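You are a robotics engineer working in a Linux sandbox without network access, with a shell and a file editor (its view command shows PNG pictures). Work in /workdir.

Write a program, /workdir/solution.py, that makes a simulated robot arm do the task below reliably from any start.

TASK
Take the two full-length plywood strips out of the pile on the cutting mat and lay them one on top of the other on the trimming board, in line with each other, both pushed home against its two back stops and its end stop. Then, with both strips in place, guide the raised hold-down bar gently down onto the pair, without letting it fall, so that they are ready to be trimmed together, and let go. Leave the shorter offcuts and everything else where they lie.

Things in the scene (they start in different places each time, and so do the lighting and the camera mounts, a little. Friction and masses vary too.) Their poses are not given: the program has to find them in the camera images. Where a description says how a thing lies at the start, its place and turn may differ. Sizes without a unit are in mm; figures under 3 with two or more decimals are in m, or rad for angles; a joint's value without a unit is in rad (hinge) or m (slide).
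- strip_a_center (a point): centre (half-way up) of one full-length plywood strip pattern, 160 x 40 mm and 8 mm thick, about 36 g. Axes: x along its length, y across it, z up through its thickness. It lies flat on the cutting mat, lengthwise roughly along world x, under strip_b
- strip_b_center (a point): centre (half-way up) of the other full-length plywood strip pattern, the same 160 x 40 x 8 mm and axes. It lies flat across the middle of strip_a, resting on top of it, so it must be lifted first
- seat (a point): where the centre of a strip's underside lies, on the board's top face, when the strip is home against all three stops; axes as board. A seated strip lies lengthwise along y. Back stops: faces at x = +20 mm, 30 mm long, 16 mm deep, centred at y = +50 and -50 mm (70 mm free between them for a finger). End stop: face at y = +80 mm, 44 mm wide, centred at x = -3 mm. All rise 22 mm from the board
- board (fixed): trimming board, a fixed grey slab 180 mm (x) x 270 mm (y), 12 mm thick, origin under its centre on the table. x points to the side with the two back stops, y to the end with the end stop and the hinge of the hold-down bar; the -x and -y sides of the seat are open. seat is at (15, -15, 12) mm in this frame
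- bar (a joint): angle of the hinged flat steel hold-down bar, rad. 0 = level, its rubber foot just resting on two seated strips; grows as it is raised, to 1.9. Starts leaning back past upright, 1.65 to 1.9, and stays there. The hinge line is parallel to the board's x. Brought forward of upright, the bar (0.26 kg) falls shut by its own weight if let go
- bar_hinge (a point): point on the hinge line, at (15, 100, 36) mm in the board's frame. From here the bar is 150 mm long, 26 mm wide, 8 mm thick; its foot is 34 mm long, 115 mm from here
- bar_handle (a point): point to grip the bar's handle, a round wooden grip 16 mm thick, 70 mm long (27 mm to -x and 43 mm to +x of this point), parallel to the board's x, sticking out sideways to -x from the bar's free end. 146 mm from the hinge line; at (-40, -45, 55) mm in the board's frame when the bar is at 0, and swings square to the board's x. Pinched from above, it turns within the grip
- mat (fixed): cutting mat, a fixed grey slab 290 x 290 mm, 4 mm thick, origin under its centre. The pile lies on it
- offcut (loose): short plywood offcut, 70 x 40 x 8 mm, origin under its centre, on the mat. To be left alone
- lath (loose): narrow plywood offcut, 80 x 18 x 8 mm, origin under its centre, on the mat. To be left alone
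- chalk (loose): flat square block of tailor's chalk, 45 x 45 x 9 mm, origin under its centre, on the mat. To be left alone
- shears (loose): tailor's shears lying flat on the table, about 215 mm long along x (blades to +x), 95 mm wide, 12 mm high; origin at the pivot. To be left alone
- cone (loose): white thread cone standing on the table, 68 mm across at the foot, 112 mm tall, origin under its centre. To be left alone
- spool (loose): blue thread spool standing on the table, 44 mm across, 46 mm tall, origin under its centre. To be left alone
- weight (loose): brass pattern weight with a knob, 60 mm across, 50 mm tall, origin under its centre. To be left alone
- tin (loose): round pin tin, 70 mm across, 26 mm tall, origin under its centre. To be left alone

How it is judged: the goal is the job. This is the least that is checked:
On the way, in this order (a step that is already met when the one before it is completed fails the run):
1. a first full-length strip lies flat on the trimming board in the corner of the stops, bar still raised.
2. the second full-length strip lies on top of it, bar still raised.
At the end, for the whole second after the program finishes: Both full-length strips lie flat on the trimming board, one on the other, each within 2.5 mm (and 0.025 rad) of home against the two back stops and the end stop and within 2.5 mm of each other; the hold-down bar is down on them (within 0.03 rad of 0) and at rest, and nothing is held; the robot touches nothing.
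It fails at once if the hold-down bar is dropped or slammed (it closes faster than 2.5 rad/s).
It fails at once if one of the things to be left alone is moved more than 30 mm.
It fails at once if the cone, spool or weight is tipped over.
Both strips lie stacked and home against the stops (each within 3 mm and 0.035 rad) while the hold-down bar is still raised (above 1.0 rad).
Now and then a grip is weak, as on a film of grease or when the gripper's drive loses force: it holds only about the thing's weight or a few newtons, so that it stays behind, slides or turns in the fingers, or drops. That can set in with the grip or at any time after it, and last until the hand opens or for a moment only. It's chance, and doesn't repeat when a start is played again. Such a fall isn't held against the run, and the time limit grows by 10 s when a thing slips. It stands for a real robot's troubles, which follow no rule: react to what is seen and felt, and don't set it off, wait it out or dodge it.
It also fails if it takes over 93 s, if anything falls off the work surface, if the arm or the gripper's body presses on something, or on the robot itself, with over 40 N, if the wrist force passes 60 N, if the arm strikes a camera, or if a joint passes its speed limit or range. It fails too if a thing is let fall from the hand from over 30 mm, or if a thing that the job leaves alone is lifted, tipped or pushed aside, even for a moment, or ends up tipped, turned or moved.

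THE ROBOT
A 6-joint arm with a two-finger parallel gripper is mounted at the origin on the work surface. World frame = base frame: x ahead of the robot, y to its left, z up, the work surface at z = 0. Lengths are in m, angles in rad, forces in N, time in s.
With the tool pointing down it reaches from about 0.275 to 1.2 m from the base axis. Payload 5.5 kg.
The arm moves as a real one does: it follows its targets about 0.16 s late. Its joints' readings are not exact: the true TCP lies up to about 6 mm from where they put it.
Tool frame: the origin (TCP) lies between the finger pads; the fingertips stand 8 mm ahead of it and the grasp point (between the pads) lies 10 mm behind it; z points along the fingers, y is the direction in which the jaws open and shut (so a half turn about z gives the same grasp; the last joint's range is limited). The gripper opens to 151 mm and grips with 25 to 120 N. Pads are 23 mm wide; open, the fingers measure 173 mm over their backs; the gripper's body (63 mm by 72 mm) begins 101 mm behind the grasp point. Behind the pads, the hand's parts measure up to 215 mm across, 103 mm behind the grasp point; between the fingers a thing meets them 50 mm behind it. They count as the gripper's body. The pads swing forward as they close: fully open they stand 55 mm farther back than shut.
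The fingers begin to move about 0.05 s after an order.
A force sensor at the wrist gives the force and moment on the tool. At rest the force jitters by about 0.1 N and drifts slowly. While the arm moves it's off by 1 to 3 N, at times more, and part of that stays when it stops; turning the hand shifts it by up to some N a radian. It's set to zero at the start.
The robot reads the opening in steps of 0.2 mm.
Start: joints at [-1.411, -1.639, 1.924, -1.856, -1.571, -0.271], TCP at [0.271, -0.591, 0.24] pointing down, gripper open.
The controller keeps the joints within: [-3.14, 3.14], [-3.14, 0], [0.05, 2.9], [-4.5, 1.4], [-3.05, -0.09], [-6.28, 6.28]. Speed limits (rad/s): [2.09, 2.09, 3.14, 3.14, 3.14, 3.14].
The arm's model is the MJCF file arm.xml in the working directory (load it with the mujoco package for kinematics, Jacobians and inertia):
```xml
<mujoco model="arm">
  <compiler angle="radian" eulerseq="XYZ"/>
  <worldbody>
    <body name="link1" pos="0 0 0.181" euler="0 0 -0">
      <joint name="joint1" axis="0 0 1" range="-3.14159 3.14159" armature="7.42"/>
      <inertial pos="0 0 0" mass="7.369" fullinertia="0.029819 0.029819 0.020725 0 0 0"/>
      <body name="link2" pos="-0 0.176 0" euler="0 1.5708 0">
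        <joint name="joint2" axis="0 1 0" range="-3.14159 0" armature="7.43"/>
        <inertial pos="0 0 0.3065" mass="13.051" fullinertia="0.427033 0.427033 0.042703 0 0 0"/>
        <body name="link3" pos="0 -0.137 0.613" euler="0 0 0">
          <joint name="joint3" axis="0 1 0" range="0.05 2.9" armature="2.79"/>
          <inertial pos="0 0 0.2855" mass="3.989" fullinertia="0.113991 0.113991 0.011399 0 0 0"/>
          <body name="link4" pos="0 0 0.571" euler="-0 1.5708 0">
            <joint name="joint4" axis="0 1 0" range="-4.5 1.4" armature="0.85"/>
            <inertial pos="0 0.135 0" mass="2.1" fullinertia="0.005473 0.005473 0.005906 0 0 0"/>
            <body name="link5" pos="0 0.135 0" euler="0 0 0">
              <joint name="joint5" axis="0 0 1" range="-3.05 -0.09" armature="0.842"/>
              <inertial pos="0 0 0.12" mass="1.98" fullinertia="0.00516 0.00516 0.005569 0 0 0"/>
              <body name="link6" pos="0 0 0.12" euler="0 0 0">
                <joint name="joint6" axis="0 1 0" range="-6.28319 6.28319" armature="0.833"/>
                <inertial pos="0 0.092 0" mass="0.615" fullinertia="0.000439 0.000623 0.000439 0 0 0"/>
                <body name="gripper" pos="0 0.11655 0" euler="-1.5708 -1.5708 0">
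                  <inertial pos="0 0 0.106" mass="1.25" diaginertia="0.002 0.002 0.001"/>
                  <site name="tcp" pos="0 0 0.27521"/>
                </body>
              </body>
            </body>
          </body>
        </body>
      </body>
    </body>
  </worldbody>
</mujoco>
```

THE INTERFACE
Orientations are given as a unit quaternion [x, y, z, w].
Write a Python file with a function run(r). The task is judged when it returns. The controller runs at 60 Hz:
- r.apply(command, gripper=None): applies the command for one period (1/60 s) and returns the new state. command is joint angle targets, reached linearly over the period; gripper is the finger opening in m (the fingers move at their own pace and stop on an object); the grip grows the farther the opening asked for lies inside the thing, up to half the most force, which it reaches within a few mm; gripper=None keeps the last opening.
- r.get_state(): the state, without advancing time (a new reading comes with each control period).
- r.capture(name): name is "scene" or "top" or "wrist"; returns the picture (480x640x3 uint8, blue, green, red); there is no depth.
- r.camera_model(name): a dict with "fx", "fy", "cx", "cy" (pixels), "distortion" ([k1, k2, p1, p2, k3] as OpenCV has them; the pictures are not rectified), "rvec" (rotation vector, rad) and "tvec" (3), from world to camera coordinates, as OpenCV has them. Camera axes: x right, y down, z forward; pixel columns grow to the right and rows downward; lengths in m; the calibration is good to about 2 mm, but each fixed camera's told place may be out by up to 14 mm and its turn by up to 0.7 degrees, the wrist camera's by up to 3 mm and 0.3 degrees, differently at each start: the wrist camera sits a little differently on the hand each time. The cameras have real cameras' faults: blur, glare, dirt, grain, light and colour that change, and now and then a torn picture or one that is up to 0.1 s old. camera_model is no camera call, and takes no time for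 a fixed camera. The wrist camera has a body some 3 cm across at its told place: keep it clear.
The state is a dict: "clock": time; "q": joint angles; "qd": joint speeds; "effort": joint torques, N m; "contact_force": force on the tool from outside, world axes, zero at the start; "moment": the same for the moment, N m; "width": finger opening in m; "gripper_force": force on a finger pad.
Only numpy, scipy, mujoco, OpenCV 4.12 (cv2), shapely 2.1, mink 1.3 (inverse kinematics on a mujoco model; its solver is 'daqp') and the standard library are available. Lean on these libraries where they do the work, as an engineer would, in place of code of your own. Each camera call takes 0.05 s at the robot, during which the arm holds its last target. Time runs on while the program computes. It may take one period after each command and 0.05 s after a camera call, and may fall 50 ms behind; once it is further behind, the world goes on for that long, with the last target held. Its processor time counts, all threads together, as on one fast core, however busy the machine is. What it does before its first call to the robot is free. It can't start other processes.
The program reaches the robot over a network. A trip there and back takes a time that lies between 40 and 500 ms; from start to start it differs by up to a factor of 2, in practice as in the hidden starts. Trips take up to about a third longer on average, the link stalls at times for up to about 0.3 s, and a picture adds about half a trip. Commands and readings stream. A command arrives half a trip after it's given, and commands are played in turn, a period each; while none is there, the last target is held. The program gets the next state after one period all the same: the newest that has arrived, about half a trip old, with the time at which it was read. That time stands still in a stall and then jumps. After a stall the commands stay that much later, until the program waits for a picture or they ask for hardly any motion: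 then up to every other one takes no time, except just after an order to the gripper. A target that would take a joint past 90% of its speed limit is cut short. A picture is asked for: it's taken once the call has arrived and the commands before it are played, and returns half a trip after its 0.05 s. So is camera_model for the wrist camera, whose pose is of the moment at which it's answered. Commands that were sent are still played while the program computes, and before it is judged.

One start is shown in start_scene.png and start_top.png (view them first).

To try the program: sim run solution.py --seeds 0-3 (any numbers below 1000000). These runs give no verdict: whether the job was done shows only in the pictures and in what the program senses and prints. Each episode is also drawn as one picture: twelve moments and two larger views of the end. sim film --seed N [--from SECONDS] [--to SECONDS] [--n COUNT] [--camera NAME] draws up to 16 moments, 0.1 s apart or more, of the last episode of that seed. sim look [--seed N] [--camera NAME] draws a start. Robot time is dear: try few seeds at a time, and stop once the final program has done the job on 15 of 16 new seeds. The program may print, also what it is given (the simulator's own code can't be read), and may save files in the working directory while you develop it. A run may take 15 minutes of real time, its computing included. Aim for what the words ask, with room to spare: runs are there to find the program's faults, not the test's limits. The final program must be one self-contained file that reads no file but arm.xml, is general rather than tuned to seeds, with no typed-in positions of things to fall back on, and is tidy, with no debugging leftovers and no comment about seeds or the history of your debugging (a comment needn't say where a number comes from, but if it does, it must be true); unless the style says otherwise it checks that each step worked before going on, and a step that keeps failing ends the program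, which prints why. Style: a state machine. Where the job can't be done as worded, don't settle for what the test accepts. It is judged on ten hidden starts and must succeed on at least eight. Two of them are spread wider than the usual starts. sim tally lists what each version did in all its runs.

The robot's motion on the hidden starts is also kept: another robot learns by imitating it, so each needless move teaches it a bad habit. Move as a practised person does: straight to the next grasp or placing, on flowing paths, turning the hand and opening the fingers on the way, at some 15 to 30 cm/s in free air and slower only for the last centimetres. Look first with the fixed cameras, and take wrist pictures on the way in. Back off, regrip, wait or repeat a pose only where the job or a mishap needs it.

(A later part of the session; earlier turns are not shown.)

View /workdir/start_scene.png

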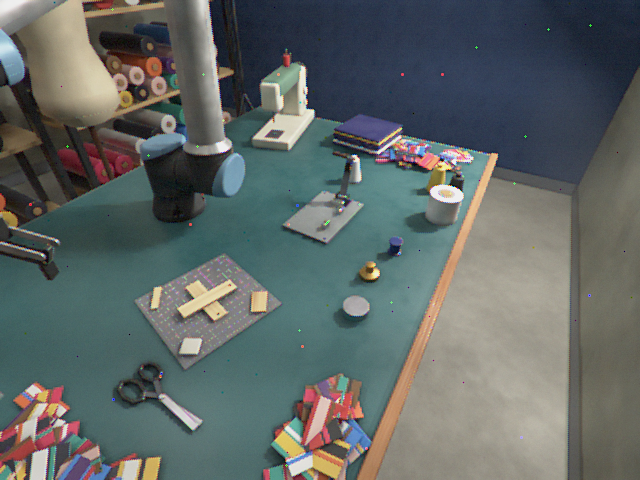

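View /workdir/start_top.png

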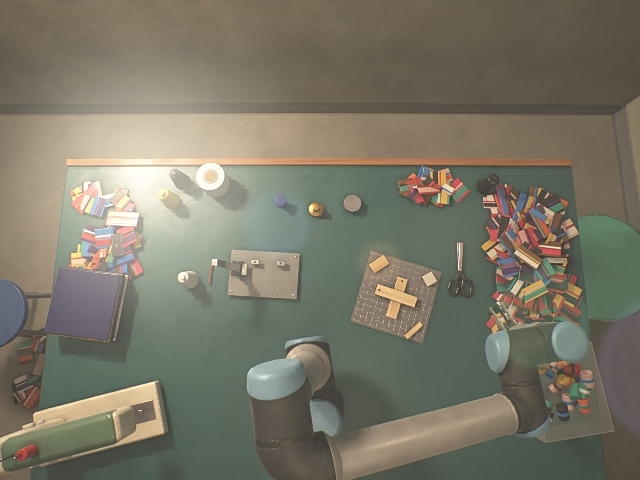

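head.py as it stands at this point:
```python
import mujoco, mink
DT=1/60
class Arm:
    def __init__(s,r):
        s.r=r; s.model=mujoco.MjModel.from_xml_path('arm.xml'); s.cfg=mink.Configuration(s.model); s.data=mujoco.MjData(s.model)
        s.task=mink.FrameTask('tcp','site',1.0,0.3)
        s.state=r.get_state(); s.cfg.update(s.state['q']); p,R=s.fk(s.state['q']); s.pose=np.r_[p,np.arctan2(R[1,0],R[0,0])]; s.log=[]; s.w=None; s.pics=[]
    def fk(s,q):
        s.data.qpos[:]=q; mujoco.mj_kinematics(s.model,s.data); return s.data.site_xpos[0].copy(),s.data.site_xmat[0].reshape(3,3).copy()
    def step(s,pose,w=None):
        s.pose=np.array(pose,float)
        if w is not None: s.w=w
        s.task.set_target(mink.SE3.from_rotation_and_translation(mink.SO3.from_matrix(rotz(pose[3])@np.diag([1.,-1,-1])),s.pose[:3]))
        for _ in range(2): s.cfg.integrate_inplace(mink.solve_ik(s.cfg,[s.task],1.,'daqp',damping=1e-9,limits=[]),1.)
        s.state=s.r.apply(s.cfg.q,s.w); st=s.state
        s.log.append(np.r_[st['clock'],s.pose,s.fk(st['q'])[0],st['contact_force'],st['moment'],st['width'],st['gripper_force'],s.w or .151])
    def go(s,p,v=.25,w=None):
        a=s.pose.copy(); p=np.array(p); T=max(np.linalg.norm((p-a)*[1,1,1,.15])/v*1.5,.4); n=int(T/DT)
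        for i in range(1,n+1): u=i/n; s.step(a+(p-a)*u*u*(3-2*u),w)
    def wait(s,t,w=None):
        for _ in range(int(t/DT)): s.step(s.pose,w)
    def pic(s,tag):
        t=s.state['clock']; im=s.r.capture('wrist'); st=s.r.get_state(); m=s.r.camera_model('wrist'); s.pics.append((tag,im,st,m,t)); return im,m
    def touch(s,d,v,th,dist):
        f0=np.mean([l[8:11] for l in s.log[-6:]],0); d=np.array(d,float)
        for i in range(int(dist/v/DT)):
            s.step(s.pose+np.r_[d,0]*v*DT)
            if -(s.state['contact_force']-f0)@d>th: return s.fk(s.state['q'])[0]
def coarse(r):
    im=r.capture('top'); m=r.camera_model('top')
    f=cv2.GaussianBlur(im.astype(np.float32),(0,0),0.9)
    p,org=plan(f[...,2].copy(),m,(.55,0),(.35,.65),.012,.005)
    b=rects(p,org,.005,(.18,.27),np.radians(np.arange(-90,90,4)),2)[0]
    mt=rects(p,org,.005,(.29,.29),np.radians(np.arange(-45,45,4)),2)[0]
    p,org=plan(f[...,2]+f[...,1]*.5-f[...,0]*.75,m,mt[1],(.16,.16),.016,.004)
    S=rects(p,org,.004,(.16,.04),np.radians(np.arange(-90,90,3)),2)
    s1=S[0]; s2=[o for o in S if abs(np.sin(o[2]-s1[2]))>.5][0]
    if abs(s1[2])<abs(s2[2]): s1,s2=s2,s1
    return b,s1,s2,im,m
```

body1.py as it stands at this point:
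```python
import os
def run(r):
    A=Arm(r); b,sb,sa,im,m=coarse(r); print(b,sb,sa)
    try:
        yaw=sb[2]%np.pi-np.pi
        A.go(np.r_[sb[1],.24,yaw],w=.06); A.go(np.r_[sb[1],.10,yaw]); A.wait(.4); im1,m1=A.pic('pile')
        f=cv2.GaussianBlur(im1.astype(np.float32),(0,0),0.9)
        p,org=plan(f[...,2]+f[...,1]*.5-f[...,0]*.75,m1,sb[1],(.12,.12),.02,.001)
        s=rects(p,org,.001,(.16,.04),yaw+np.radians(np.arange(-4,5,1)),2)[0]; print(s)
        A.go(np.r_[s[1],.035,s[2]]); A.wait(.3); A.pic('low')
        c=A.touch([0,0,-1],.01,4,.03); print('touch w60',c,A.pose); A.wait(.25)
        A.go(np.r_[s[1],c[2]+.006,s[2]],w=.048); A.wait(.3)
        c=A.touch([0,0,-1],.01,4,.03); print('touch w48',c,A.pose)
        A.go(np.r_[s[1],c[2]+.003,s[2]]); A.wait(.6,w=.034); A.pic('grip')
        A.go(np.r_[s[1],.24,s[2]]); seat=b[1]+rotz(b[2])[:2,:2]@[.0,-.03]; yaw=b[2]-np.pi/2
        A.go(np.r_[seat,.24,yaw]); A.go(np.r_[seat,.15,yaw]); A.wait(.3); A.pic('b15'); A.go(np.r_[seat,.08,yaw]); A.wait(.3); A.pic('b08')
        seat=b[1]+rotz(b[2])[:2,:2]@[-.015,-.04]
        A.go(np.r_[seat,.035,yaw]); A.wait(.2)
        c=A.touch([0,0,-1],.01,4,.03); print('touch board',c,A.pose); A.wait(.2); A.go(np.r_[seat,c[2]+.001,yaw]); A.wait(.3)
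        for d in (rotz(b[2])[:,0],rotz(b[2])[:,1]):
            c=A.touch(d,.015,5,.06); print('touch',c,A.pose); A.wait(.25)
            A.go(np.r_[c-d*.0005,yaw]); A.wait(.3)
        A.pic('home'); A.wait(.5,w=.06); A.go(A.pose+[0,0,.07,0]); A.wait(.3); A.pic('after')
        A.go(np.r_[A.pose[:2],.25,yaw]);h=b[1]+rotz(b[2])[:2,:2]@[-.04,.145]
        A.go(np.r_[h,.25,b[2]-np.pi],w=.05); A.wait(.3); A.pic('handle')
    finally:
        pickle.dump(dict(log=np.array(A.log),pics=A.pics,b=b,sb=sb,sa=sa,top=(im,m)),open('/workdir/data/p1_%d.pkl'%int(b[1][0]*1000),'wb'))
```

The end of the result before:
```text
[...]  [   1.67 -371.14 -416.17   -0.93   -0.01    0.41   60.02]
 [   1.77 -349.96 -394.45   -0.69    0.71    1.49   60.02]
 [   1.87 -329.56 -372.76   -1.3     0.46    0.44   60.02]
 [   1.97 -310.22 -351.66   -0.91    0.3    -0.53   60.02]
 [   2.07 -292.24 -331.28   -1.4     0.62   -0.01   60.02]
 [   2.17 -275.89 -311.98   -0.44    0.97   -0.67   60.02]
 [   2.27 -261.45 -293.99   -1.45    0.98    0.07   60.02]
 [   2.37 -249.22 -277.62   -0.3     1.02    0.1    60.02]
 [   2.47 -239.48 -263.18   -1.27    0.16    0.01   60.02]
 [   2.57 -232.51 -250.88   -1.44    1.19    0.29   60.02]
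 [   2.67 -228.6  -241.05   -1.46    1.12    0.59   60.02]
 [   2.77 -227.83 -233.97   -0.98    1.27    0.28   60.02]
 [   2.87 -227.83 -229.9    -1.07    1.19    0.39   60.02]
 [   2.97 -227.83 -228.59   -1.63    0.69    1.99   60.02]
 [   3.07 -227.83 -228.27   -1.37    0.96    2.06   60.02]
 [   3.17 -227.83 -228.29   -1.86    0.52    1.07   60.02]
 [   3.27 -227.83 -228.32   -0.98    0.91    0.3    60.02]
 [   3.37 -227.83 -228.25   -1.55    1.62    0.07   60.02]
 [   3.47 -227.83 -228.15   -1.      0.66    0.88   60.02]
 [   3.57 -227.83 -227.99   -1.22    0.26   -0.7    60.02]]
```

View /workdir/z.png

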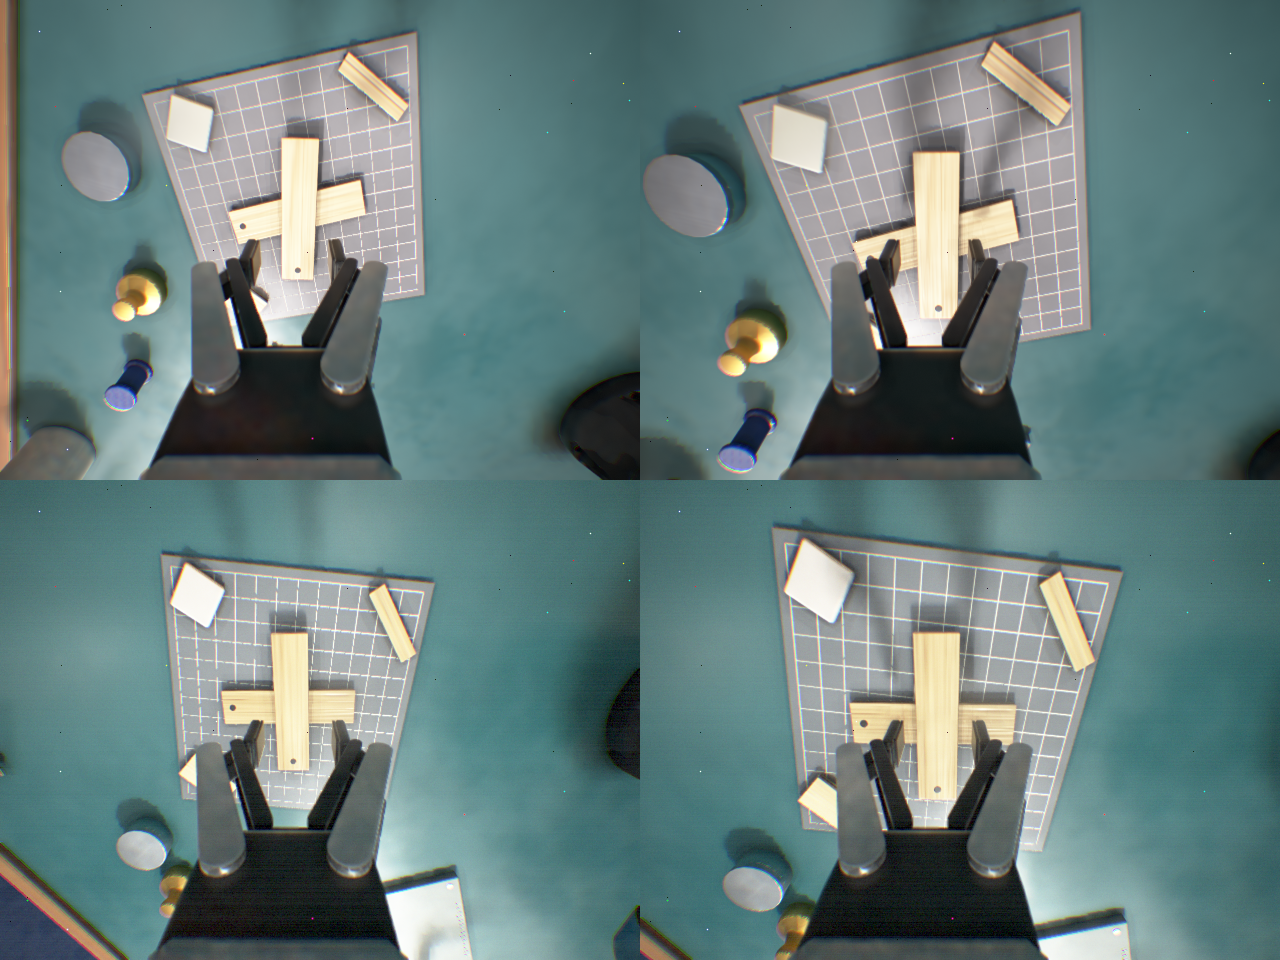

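```bash
cd /workdir; python - <<'E'
s=open('head.py').read()
a=s.index("    def touch"); b=s.index("def coarse")
s=s[:a]+'''    def touch(s,d,v,th,dist,back=.001):
        f0=np.mean([l[8:11] for l in s.log[-6:]],0); d=np.array(d,float); p0=s.pose.copy(); x=0; off=(s.log[-1][5:8]-p0[:3])@d
        while x<dist:
            m=(s.log[-1][5:8]-p0[:3])@d
            x=min(x+v*DT,max(x,m+.0016))
            s.step(p0+np.r_[d,0]*x)
            if -(s.state['contact_force']-f0)@d>th:
                c=s.log[-1][5:8].copy(); i=len(s.log); m=(c-p0[:3])@d
                s.step(p0+np.r_[d,0]*(m-back)); s.wait(.45)
                F=[-(l[8:11]-f0)@d for l in s.log[i-8:]]
                print('  t %.2f off %.2f lead %.2f'%(s.state['clock'],off*1e3,(x-m)*1e3),np.round(F[::2],1))
                return c
'''+s[b:]
open('head.py','w').write(s)
E
cat > body1.py <<'E'
import os
np.set_printoptions(precision=4,suppress=True,linewidth=200)
def run(r):
    A=Arm(r); b,sb,sa,im,m=coarse(r); print(b,sb,sa)
    try:
        yaw=sb[2]%np.pi-np.pi
        A.pic('open')
        A.go(np.r_[sb[1],.24,yaw],v=.4,w=.06); A.go(np.r_[sb[1],.10,yaw]); A.wait(.4); im1,m1=A.pic('pile')
        f=cv2.GaussianBlur(im1.astype(np.float32),(0,0),0.9)
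        p,org=plan(f[...,2]+f[...,1]*.5-f[...,0]*.75,m1,sb[1],(.12,.12),.02,.001)
        s=rects(p,org,.001,(.16,.04),yaw+np.radians(np.arange(-4,5,1)),2)[0]; print(s)
        A.go(np.r_[s[1],.022,s[2]]); A.wait(.3); A.pic('low')
        c=A.touch([0,0,-1],.007,3,.03); print('touch w60',c)
        A.go(np.r_[s[1],c[2]+.006,s[2]]); A.wait(.3,w=.046)
        c=A.touch([0,0,-1],.007,3,.03); print('touch w46',c)
        A.go(np.r_[s[1],c[2]+.003,s[2]]); A.wait(.6,w=.034); print([(round(l[14]*1e3,1),round(l[15])) for l in A.log[-36::2]]); A.pic('grip')
        A.go(np.r_[s[1],.24,s[2]],v=.4); seat=b[1]+rotz(b[2])[:2,:2]@[.0,-.03]; yaw=b[2]-np.pi/2
        A.go(np.r_[seat,.24,yaw],v=.4); A.go(np.r_[seat,.15,yaw]); A.wait(.3); A.pic('b15'); A.go(np.r_[seat,.08,yaw]); A.wait(.3); im1,m1=A.pic('b08')
        f=cv2.GaussianBlur(im1.astype(np.float32),(0,0),0.9)
        p,org=plan(f[...,2].copy(),m1,b[1],(.13,.18),.012,.002)
        b=rects(p,org,.002,(.18,.27),b[2]+np.radians(np.arange(-4,4.1,.5)),2)[0]; print(b); yaw=b[2]-np.pi/2
        seat=b[1]+rotz(b[2])[:2,:2]@[.007,-.023]
        A.go(np.r_[seat,.025,yaw]); A.wait(.2)
        c=A.touch([0,0,-1],.007,3,.03); print('touch board',c); z0=c[2]
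        for d in (rotz(b[2])[:,0],rotz(b[2])[:,1]):
            c=A.touch(d,.007,4,.03,back=.0003); print('touch',c,rotz(b[2]).T@(c-np.r_[b[1],0]))
        A.pic('home'); A.wait(.5,w=.06); print([(round(l[14]*1e3,1),round(l[15])) for l in A.log[-30::2]]); A.go(A.pose+[0,0,.07,0]); A.wait(.3); A.pic('after')
        g=b[1]+rotz(b[2])[:2,:2]@[-.05,-.06]
        A.go(np.r_[g,.06,b[2]-np.pi],w=.016); A.pic('side')
        A.go(np.r_[g,z0+.008,b[2]-np.pi]);A.wait(.2)
        for w in (.016,.04,.06,.08):
            A.wait(.4,w=w); c=A.touch([0,0,-1],.007,3,.03); print('touch',w,A.state['width'],c)
        A.go(np.r_[A.pose[:2],.25,b[2]-np.pi],v=.4,w=.05);A.pic('high');h=b[1]+rotz(b[2])[:2,:2]@[-.04,.145]
        A.go(np.r_[h,.23,b[2]-np.pi],w=.05); A.wait(.3); A.pic('handle')
    finally:
        pickle.dump(dict(log=np.array(A.log),pics=A.pics,b=b,sb=sb,sa=sa,top=(im,m)),open('/workdir/data/p2_%d.pkl'%int(sb[1][0]*1000),'wb'))
E
(sed '/^if __name__/,$d' coarse.py; cat head.py body1.py) > probe1.py; time sim run probe1.py --seeds 8-9; ls data
```

```text
seed 8: ran (35.63 s, 0.14 s of it while the program computed)
  peaks (forces smoothed over 0.04 s; joint_speed as a share of its limit): {'wrist_N': 43.53, 'joint_speed': 0.47}
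  printed:
    (0.8378899097442627, array([0.5252, 0.2362]), np.float64(0.10471975511965978)) (0.6239861249923706, array([ 0.538 , -0.1504]), np.float64(1.2566370614359172)) (0.5100662708282471, array([ 0.538 , -0.1566]), np.float64(-0.3665191429188092))
    (0.7558724880218506, array([ 0.5332, -0.1425]), np.float64(-1.8849555921538759))
      t 7.06 off -0.89 lead 1.45 [ 0.7  0.6  0.6  0.6 14.3 20.8 25.4 20.1  2.7  0.7  0.5  0.3  0.7  0.4  0.5  0.6  0.6  0.5]
    touch w60 [ 0.5332 -0.1425  0.0105]
      t 8.93 off 0.08 lead 1.40 [-0.4 -0.3 -0.4 -0.   9.5 17.  20.8 16.5  0.9 -0.2 -0.2  0.  -0.2 -0.2 -0.3 -0.3 -0.1  0. ]
    touch w46 [ 0.5332 -0.1425  0.013 ]
    [(np.float64(45.9), 0), (np.float64(45.9), 0), (np.float64(45.9), 0), (np.float64(44.6), 0), (np.float64(40.9), 0), (np.float64(36.3), 60), (np.float64(36.3), 60), (np.float64(36.3), 60), (np.float64(36.3), 60), (np.float64(36.3), 61), (np.float64(36.3), 61), (np.float64(36.3), 61), (np.float64(36.3), 61), (np.float64(36.3), 61), (np.float64(36.3), 61), (np.float64(36.3), 61), (np.float64(36.3), 61), (np.float64(36.3), 61)]
    (0.4656451344490051, array([0.5176, 0.2426]), np.float64(0.08726646259971649))
      t 16.76 off -7.74 lead 1.43 [ 2.5  2.4  2.5  2.7 13.2 17.  21.2 10.4  3.1  2.2  2.4  2.4  2.7  2.6  2.5  2.5  2.6  2.6]
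    touch board [0.5265 0.2203 0.0165]
      t 18.59 off -0.04 lead 1.62 [ 0.2  1.6  2.4  3.8  4.7  5.2  6.   6.2  4.5  2.8  1.8  0.7  0.2  0.  -0.1 -0.  -0.2 -0. ]
    touch [0.533  0.2208 0.0173] [ 0.0135 -0.023   0.0173]
      t 20.08 off -0.03 lead 1.57 [-0.1  0.  -0.   3.6  4.8  7.8  9.   7.6  5.4  3.4  2.2  1.5  0.4  0.3  0.  -0.1 -0.3 -0.2]
    touch [0.5322 0.2263 0.0175] [ 0.0131 -0.0175  0.0175]
    [(np.float64(36.1), 62), (np.float64(36.1), 62), (np.float64(36.1), 62), (np.float64(38.8), 21), (np.float64(43.8), 0), (np.float64(47.7), 0), (np.float64(54.4), 0), (np.float64(58.3), 0), (np.float64(59.8), 0), (np.float64(60.0), 0), (np.float64(60.0), 0), (np.float64(60.0), 0), (np.float64(60.0), 0), (np.float64(60.0), 0), (np.float64(60.0), 0)]
      t 26.06 off -0.01 lead 1.39 [ 0.   0.1  0.2  0.2 10.  26.5 36.7 21.7  1.6 -0.1  0.3  0.4  0.2  0.3  0.4  0.4  0.4  0.4]
    touch 0.016 0.016019 [0.473  0.1784 0.016 ]
      t 27.88 off -0.02 lead 1.58 [-0.1 -0.5  0.1  0.5  9.6 20.9 30.5 42.5 34.8 12.5 -0.4 -0.2 -0.1 -0.3 -0.3 -0.2 -0.4 -0.3]
    touch 0.04 0.039951 [0.473  0.1784 0.0138]
      t 29.60 off 0.00 lead 1.50 [ 0.1 -0.2 -0.1  0.1 12.6 21.6 34.5 41.  16.9  0.9 -0.2  0.   0.2  0.1  0.  -0.  -0.1 -0.2]
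    touch 0.06 0.060023 [0.4731 0.1784 0.0105]
      t 31.52 off 0.02 lead 1.41 [ 0.  -0.1 -0.4 -0.   8.9 25.1 32.7 28.8  5.7 -0.3  0.  -0.2 -0.1 -0.2 -0.1 -0.2 -0.1 -0.1]
    touch 0.08 0.080095 [0.473  0.1784 0.0055]
seed 9: ran (38.8 s, 0.16 s of it while the program computed)
  peaks (forces smoothed over 0.04 s; joint_speed as a share of its limit): {'wrist_N': 59.24, 'joint_speed': 0.44}
  printed:
    (0.5697200894355774, array([ 0.5406, -0.1493]), np.float64(0.10471975511965978)) (0.36433765292167664, array([0.6032, 0.2389]), np.float64(-1.3089969389957472)) (0.3552394509315491, array([0.6018, 0.2298]), np.float64(0.10471975511965978))
    (0.7874352931976318, array([0.5847, 0.2273]), np.float64(-1.2915436464758039))
      t 8.69 off -0.93 lead 1.45 [ 0.4  0.4  0.6  1.1 10.4 17.3 19.8 23.7  4.5  0.1  0.2  0.5  0.5  0.6  0.4  0.3  0.5  0.3]
    touch w60 [0.5847 0.2273 0.0104]
      t 10.60 off 0.09 lead 1.47 [-0.3 -0.  -0.3  1.3 13.9 16.2 21.2 21.9  4.7 -0.  -0.2 -0.2 -0.2  0.  -0.1 -0.1 -0.1 -0.1]
    touch w46 [0.5847 0.2273 0.0128]
    [(np.float64(45.9), 0), (np.float64(45.9), 0), (np.float64(45.9), 0), (np.float64(45.9), 0), (np.float64(42.3), 0), (np.float64(38.8), 23), (np.float64(36.3), 61), (np.float64(36.3), 61), (np.float64(36.3), 61), (np.float64(36.3), 61), (np.float64(36.3), 61), (np.float64(36.3), 61), (np.float64(36.3), 61), (np.float64(36.3), 61), (np.float64(36.3), 61), (np.float64(36.3), 61), (np.float64(36.3), 61), (np.float64(36.3), 61)]
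    (0.24302133917808533, array([ 0.5221, -0.1568]), np.float64(0.07853981633974483))
      t 18.78 off -4.04 lead 1.46 [ 1.8  2.3  2.6  2.9 12.9 15.9 19.6 20.2  5.8  2.2  2.1  1.8  2.2  1.8  1.4  1.6  2.   1.7]
    touch board [ 0.5309 -0.1792  0.0165]
      t 20.82 off -0.02 lead 1.58 [0.4 0.2 2.6 3.9 6.2 8.  9.4 9.8 6.  3.4 2.4 1.1 0.5 0.  0.1 0.1 0.1 0.1]
    touch [ 0.5395 -0.1784  0.0173] [ 0.0156 -0.023   0.0173]
      t 23.03 off 0.01 lead 1.59 [-0.2 -0.1  0.3  3.6  5.7  7.   7.9  8.6  6.1  3.8  2.2  1.6  0.6  0.2  0.4 -0.2  0.   0.2]
    touch [ 0.5385 -0.1692  0.0176] [ 0.0153 -0.0137  0.0176]
    [(np.float64(36.1), 62), (np.float64(36.1), 62), (np.float64(36.1), 62), (np.float64(36.9), 52), (np.float64(41.1), 0), (np.float64(46.3), 0), (np.float64(50.4), 0), (np.float64(55.8), 0), (np.float64(59.6), 0), (np.float64(60.0), 0), (np.float64(60.0), 0), (np.float64(60.0), 0), (np.float64(60.0), 0), (np.float64(60.0), 0), (np.float64(60.0), 0)]
      t 29.39 off -0.03 lead 1.42 [-0.1 -0.1 -0.4 -0.2 12.5 20.3 29.2 33.9 15.3  0.2 -0.1 -0.4 -0.4 -0.3 -0.2 -0.2 -0.5 -0.2]
    touch 0.016 0.016019 [ 0.4769 -0.2205  0.016 ]
      t 30.94 off -0.01 lead 1.50 [-0.1 -0.2  0.1  0.4 14.3 24.4 32.8 36.3 11.8 -0.3  0.1  0.2  0.4  0.6  0.2  0.   0.3  0.4]
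    touch 0.04 0.039951 [ 0.4769 -0.2205  0.0138]
      t 32.65 off 0.00 lead 1.41 [-0.3 -0.4 -0.5 -0.4  7.9 21.5 30.2 33.4 15.8 -0.5 -0.2  0.1 -0.1 -0.1 -0.2 -0.   0.   0.1]
    touch 0.06 0.060023 [ 0.4769 -0.2205  0.0105]
      t 34.61 off -0.01 lead 1.43 [ 0.3  0.2  0.2  0.2  7.1 20.6 29.3 35.  15.6 -0.4  0.1  0.4 -0.   0.3 -0.1 -0.1 -0.1 -0.3]
    touch 0.08 0.080095 [ 0.477  -0.2205  0.0056]
seed 8 drawn, picture: /workdir/pics/film_8_8.png
seed 9 drawn, picture: /workdir/pics/film_8_9.png
2 run
p0_0_1134.pkl
p0_1_1133.pkl
p0_2_1138.pkl
p0_3_1129.pkl
p1_420.pkl
p1_519.pkl
p2_537.pkl
p2_603.pkl

real	1m31.391s
user	0m0.043s
sys	0m0.003s
```

```bash
cd /workdir; python -c "
import pickle,numpy as np,cv2
np.set_printoptions(precision=2,suppress=True,linewidth=200)
for k in (537,603):
  D=pickle.load(open('data/p2_%d.pkl'%k,'rb'));L=D['log']
  n=np.linalg.norm(L[:,8:11],axis=1); i=n.argmax()
  for l in L[i-16:i+6]: print('%.3f cmd %.2f act %.2f'%(l[0],l[3]*1e3,l[7]*1e3),l[8:14],l[14]*1e3)
  P=[p[1] for p in D['pics']]; print([(p[0],round(p[2]['clock']-p[4],3)) for p in D['pics']])
  P=P[1:2]+P[3:]
  cv2.imwrite('z%d.png'%k,cv2.vconcat([cv2.hconcat(P[i:i+3]) for i in (0,3,6)]))
  d=np.diff(L[:,0]); print(np.sort(d)[-25:])
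"
```

View /workdir/z537.png

View /workdir/z603.png

```text
27.267 cmd 13.01 act 14.59 [ 0.04  9.09  0.31 -0.02  0.01  0.13] 39.951
27.283 cmd 12.99 act 14.44 [-0.01  8.89  0.1  -0.02  0.02  0.13] 39.951
27.308 cmd 12.87 act 14.33 [-0.22  9.28 -0.21 -0.02  0.02  0.13] 39.951
27.317 cmd 12.75 act 14.27 [ 0.03  9.08 -0.26 -0.03  0.02  0.14] 39.951
27.342 cmd 12.67 act 14.11 [-0.02  9.18 -0.02 -0.02  0.02  0.14] 39.951
27.358 cmd 12.56 act 14.05 [ 0.28  9.19  0.32 -0.02  0.01  0.14] 39.951
27.375 cmd 12.45 act 13.96 [ 0.2   8.77 -0.05 -0.02  0.01  0.14] 39.951
27.392 cmd 12.36 act 13.84 [-0.05  9.08  0.75 -0.06  0.05  0.14] 39.951
27.400 cmd 12.24 act 13.82 [-0.89  8.69  3.89 -0.22  0.34  0.12] 39.951
27.417 cmd 14.82 act 13.73 [-4.42  8.71  9.8  -0.39  1.85  0.07] 39.951
27.442 cmd 14.82 act 13.68 [-9.36  8.61 18.65 -0.5   3.74  0.04] 39.951
27.450 cmd 14.82 act 13.67 [-10.95   8.48  21.16  -0.54   4.26   0.04] 39.951
27.467 cmd 14.82 act 13.63 [-12.95   8.4   26.19  -0.63   5.32   0.03] 39.951
27.483 cmd 14.82 act 13.61 [-15.97   8.08  30.76  -0.72   6.34   0.02] 39.951
27.508 cmd 14.82 act 13.57 [-19.76   7.97  37.89  -0.86   7.87   0.03] 39.951
27.525 cmd 14.82 act 13.54 [-22.25   7.22  42.75  -0.96   8.88   0.02] 39.951
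27.533 cmd 14.82 act 13.54 [-23.46   7.73  44.83  -0.99   9.35   0.03] 39.951
27.558 cmd 14.82 act 13.60 [-19.36   8.01  34.99  -0.76   7.76   0.01] 39.951
27.575 cmd 14.82 act 13.68 [-11.54   8.44  19.04  -0.45   4.57   0.03] 39.951
27.583 cmd 14.82 act 13.74 [-8.08  8.65 12.74 -0.35  3.28  0.04] 39.951
27.600 cmd 14.82 act 13.84 [-3.33  8.72  3.71 -0.14  1.32  0.07] 39.951
27.625 cmd 14.82 act 13.95 [-0.06  9.   -0.12 -0.03  0.02  0.14] 39.951
[('open', 0.358), ('pile', 0.15), ('low', 0.133), ('grip', 0.158), ('b15', 0.175), ('b08', 0.133), ('home', 0.117), ('after', 0.125), ('side', 0.133), ('high', 0.133), ('handle', 0.125)]
[0.03 0.03 0.03 0.03 0.03 0.03 0.03 0.03 0.03 0.04 0.06 0.09 0.14 0.18 0.19 0.19 0.19 0.2  0.2  0.2  0.22 0.22 0.23 0.23 0.23]
34.517 cmd 6.62 act 6.51 [-4.48 -1.35 -0.36  0.01 -0.02 -0.08] 80.095
34.542 cmd 6.62 act 6.53 [-4.51 -1.59 -0.4   0.02 -0.01 -0.07] 80.095
34.558 cmd 6.62 act 6.57 [-4.62 -1.57 -0.35 -0.   -0.02 -0.08] 80.095
34.575 cmd 6.62 act 6.59 [-4.85 -1.74 -0.51  0.01 -0.02 -0.08] 80.095
34.592 cmd 6.62 act 6.61 [-4.53 -1.68 -0.61  0.01 -0.02 -0.08] 80.095
34.608 cmd 6.62 act 6.58 [-4.38 -1.49 -0.31  0.01 -0.01 -0.09] 80.095
34.625 cmd 6.87 act 6.60 [-4.76 -1.61 -0.27  0.01 -0.01 -0.08] 80.095
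34.642 cmd 7.60 act 6.58 [-4.5  -1.67 -0.24  0.01 -0.01 -0.08] 80.095
34.650 cmd 8.79 act 6.61 [-4.69 -1.77 -0.35  0.01 -0.01 -0.07] 80.095
34.675 cmd 10.43 act 6.60 [-4.61 -1.65 -0.49  0.01 -0.01 -0.08] 80.095
34.692 cmd 12.50 act 6.61 [-4.6  -1.56 -0.4   0.   -0.02 -0.08] 80.095
34.700 cmd 14.97 act 6.63 [-4.42 -1.72 -0.5   0.01 -0.02 -0.06] 80.095
34.717 cmd 17.83 act 6.60 [-4.33 -1.56 -0.31  0.   -0.02 -0.07] 80.095
34.733 cmd 21.07 act 6.63 [-4.13 -1.8  -0.81 -0.   -0.03 -0.09] 79.516
34.750 cmd 24.65 act 6.67 [-4.32 -1.73 -0.97 -0.01 -0.03 -0.07] 77.393
34.775 cmd 28.57 act 6.93 [-21.33  30.05  61.44  14.78   7.17   0.7 ] 74.112
34.792 cmd 32.81 act 7.41 [-32.21  38.14  82.44  18.28  10.9    1.03] 71.989
34.800 cmd 37.34 act 7.73 [-32.56  41.74  79.85  19.27  10.54   0.93] 70.831
34.817 cmd 42.15 act 8.52 [-7.66 24.51 33.    9.88  1.65  0.1 ] 67.93599999999999
34.842 cmd 47.22 act 10.05 [-5.23 -3.28 -2.72 -0.32  0.1  -0.08] 63.304
34.850 cmd 52.53 act 10.62 [-4.56 -2.47 -3.01 -0.12  0.05 -0.09] 61.760000000000005
34.875 cmd 58.06 act 12.78 [-4.71 -2.13 -2.76 -0.07  0.02 -0.07] 57.707
[('open', 0.408), ('pile', 0.15), ('low', 0.15), ('grip', 0.158), ('b15', 0.15), ('b08', 0.15), ('home', 0.15), ('after', 0.158), ('side', 0.192), ('high', 0.15), ('handle', 0.15)]
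[0.03 0.03 0.03 0.03 0.03 0.03 0.03 0.03 0.03 0.03 0.05 0.06 0.06 0.07 0.14 0.18 0.22 0.23 0.23 0.23 0.23 0.24 0.24 0.24 0.27]
```

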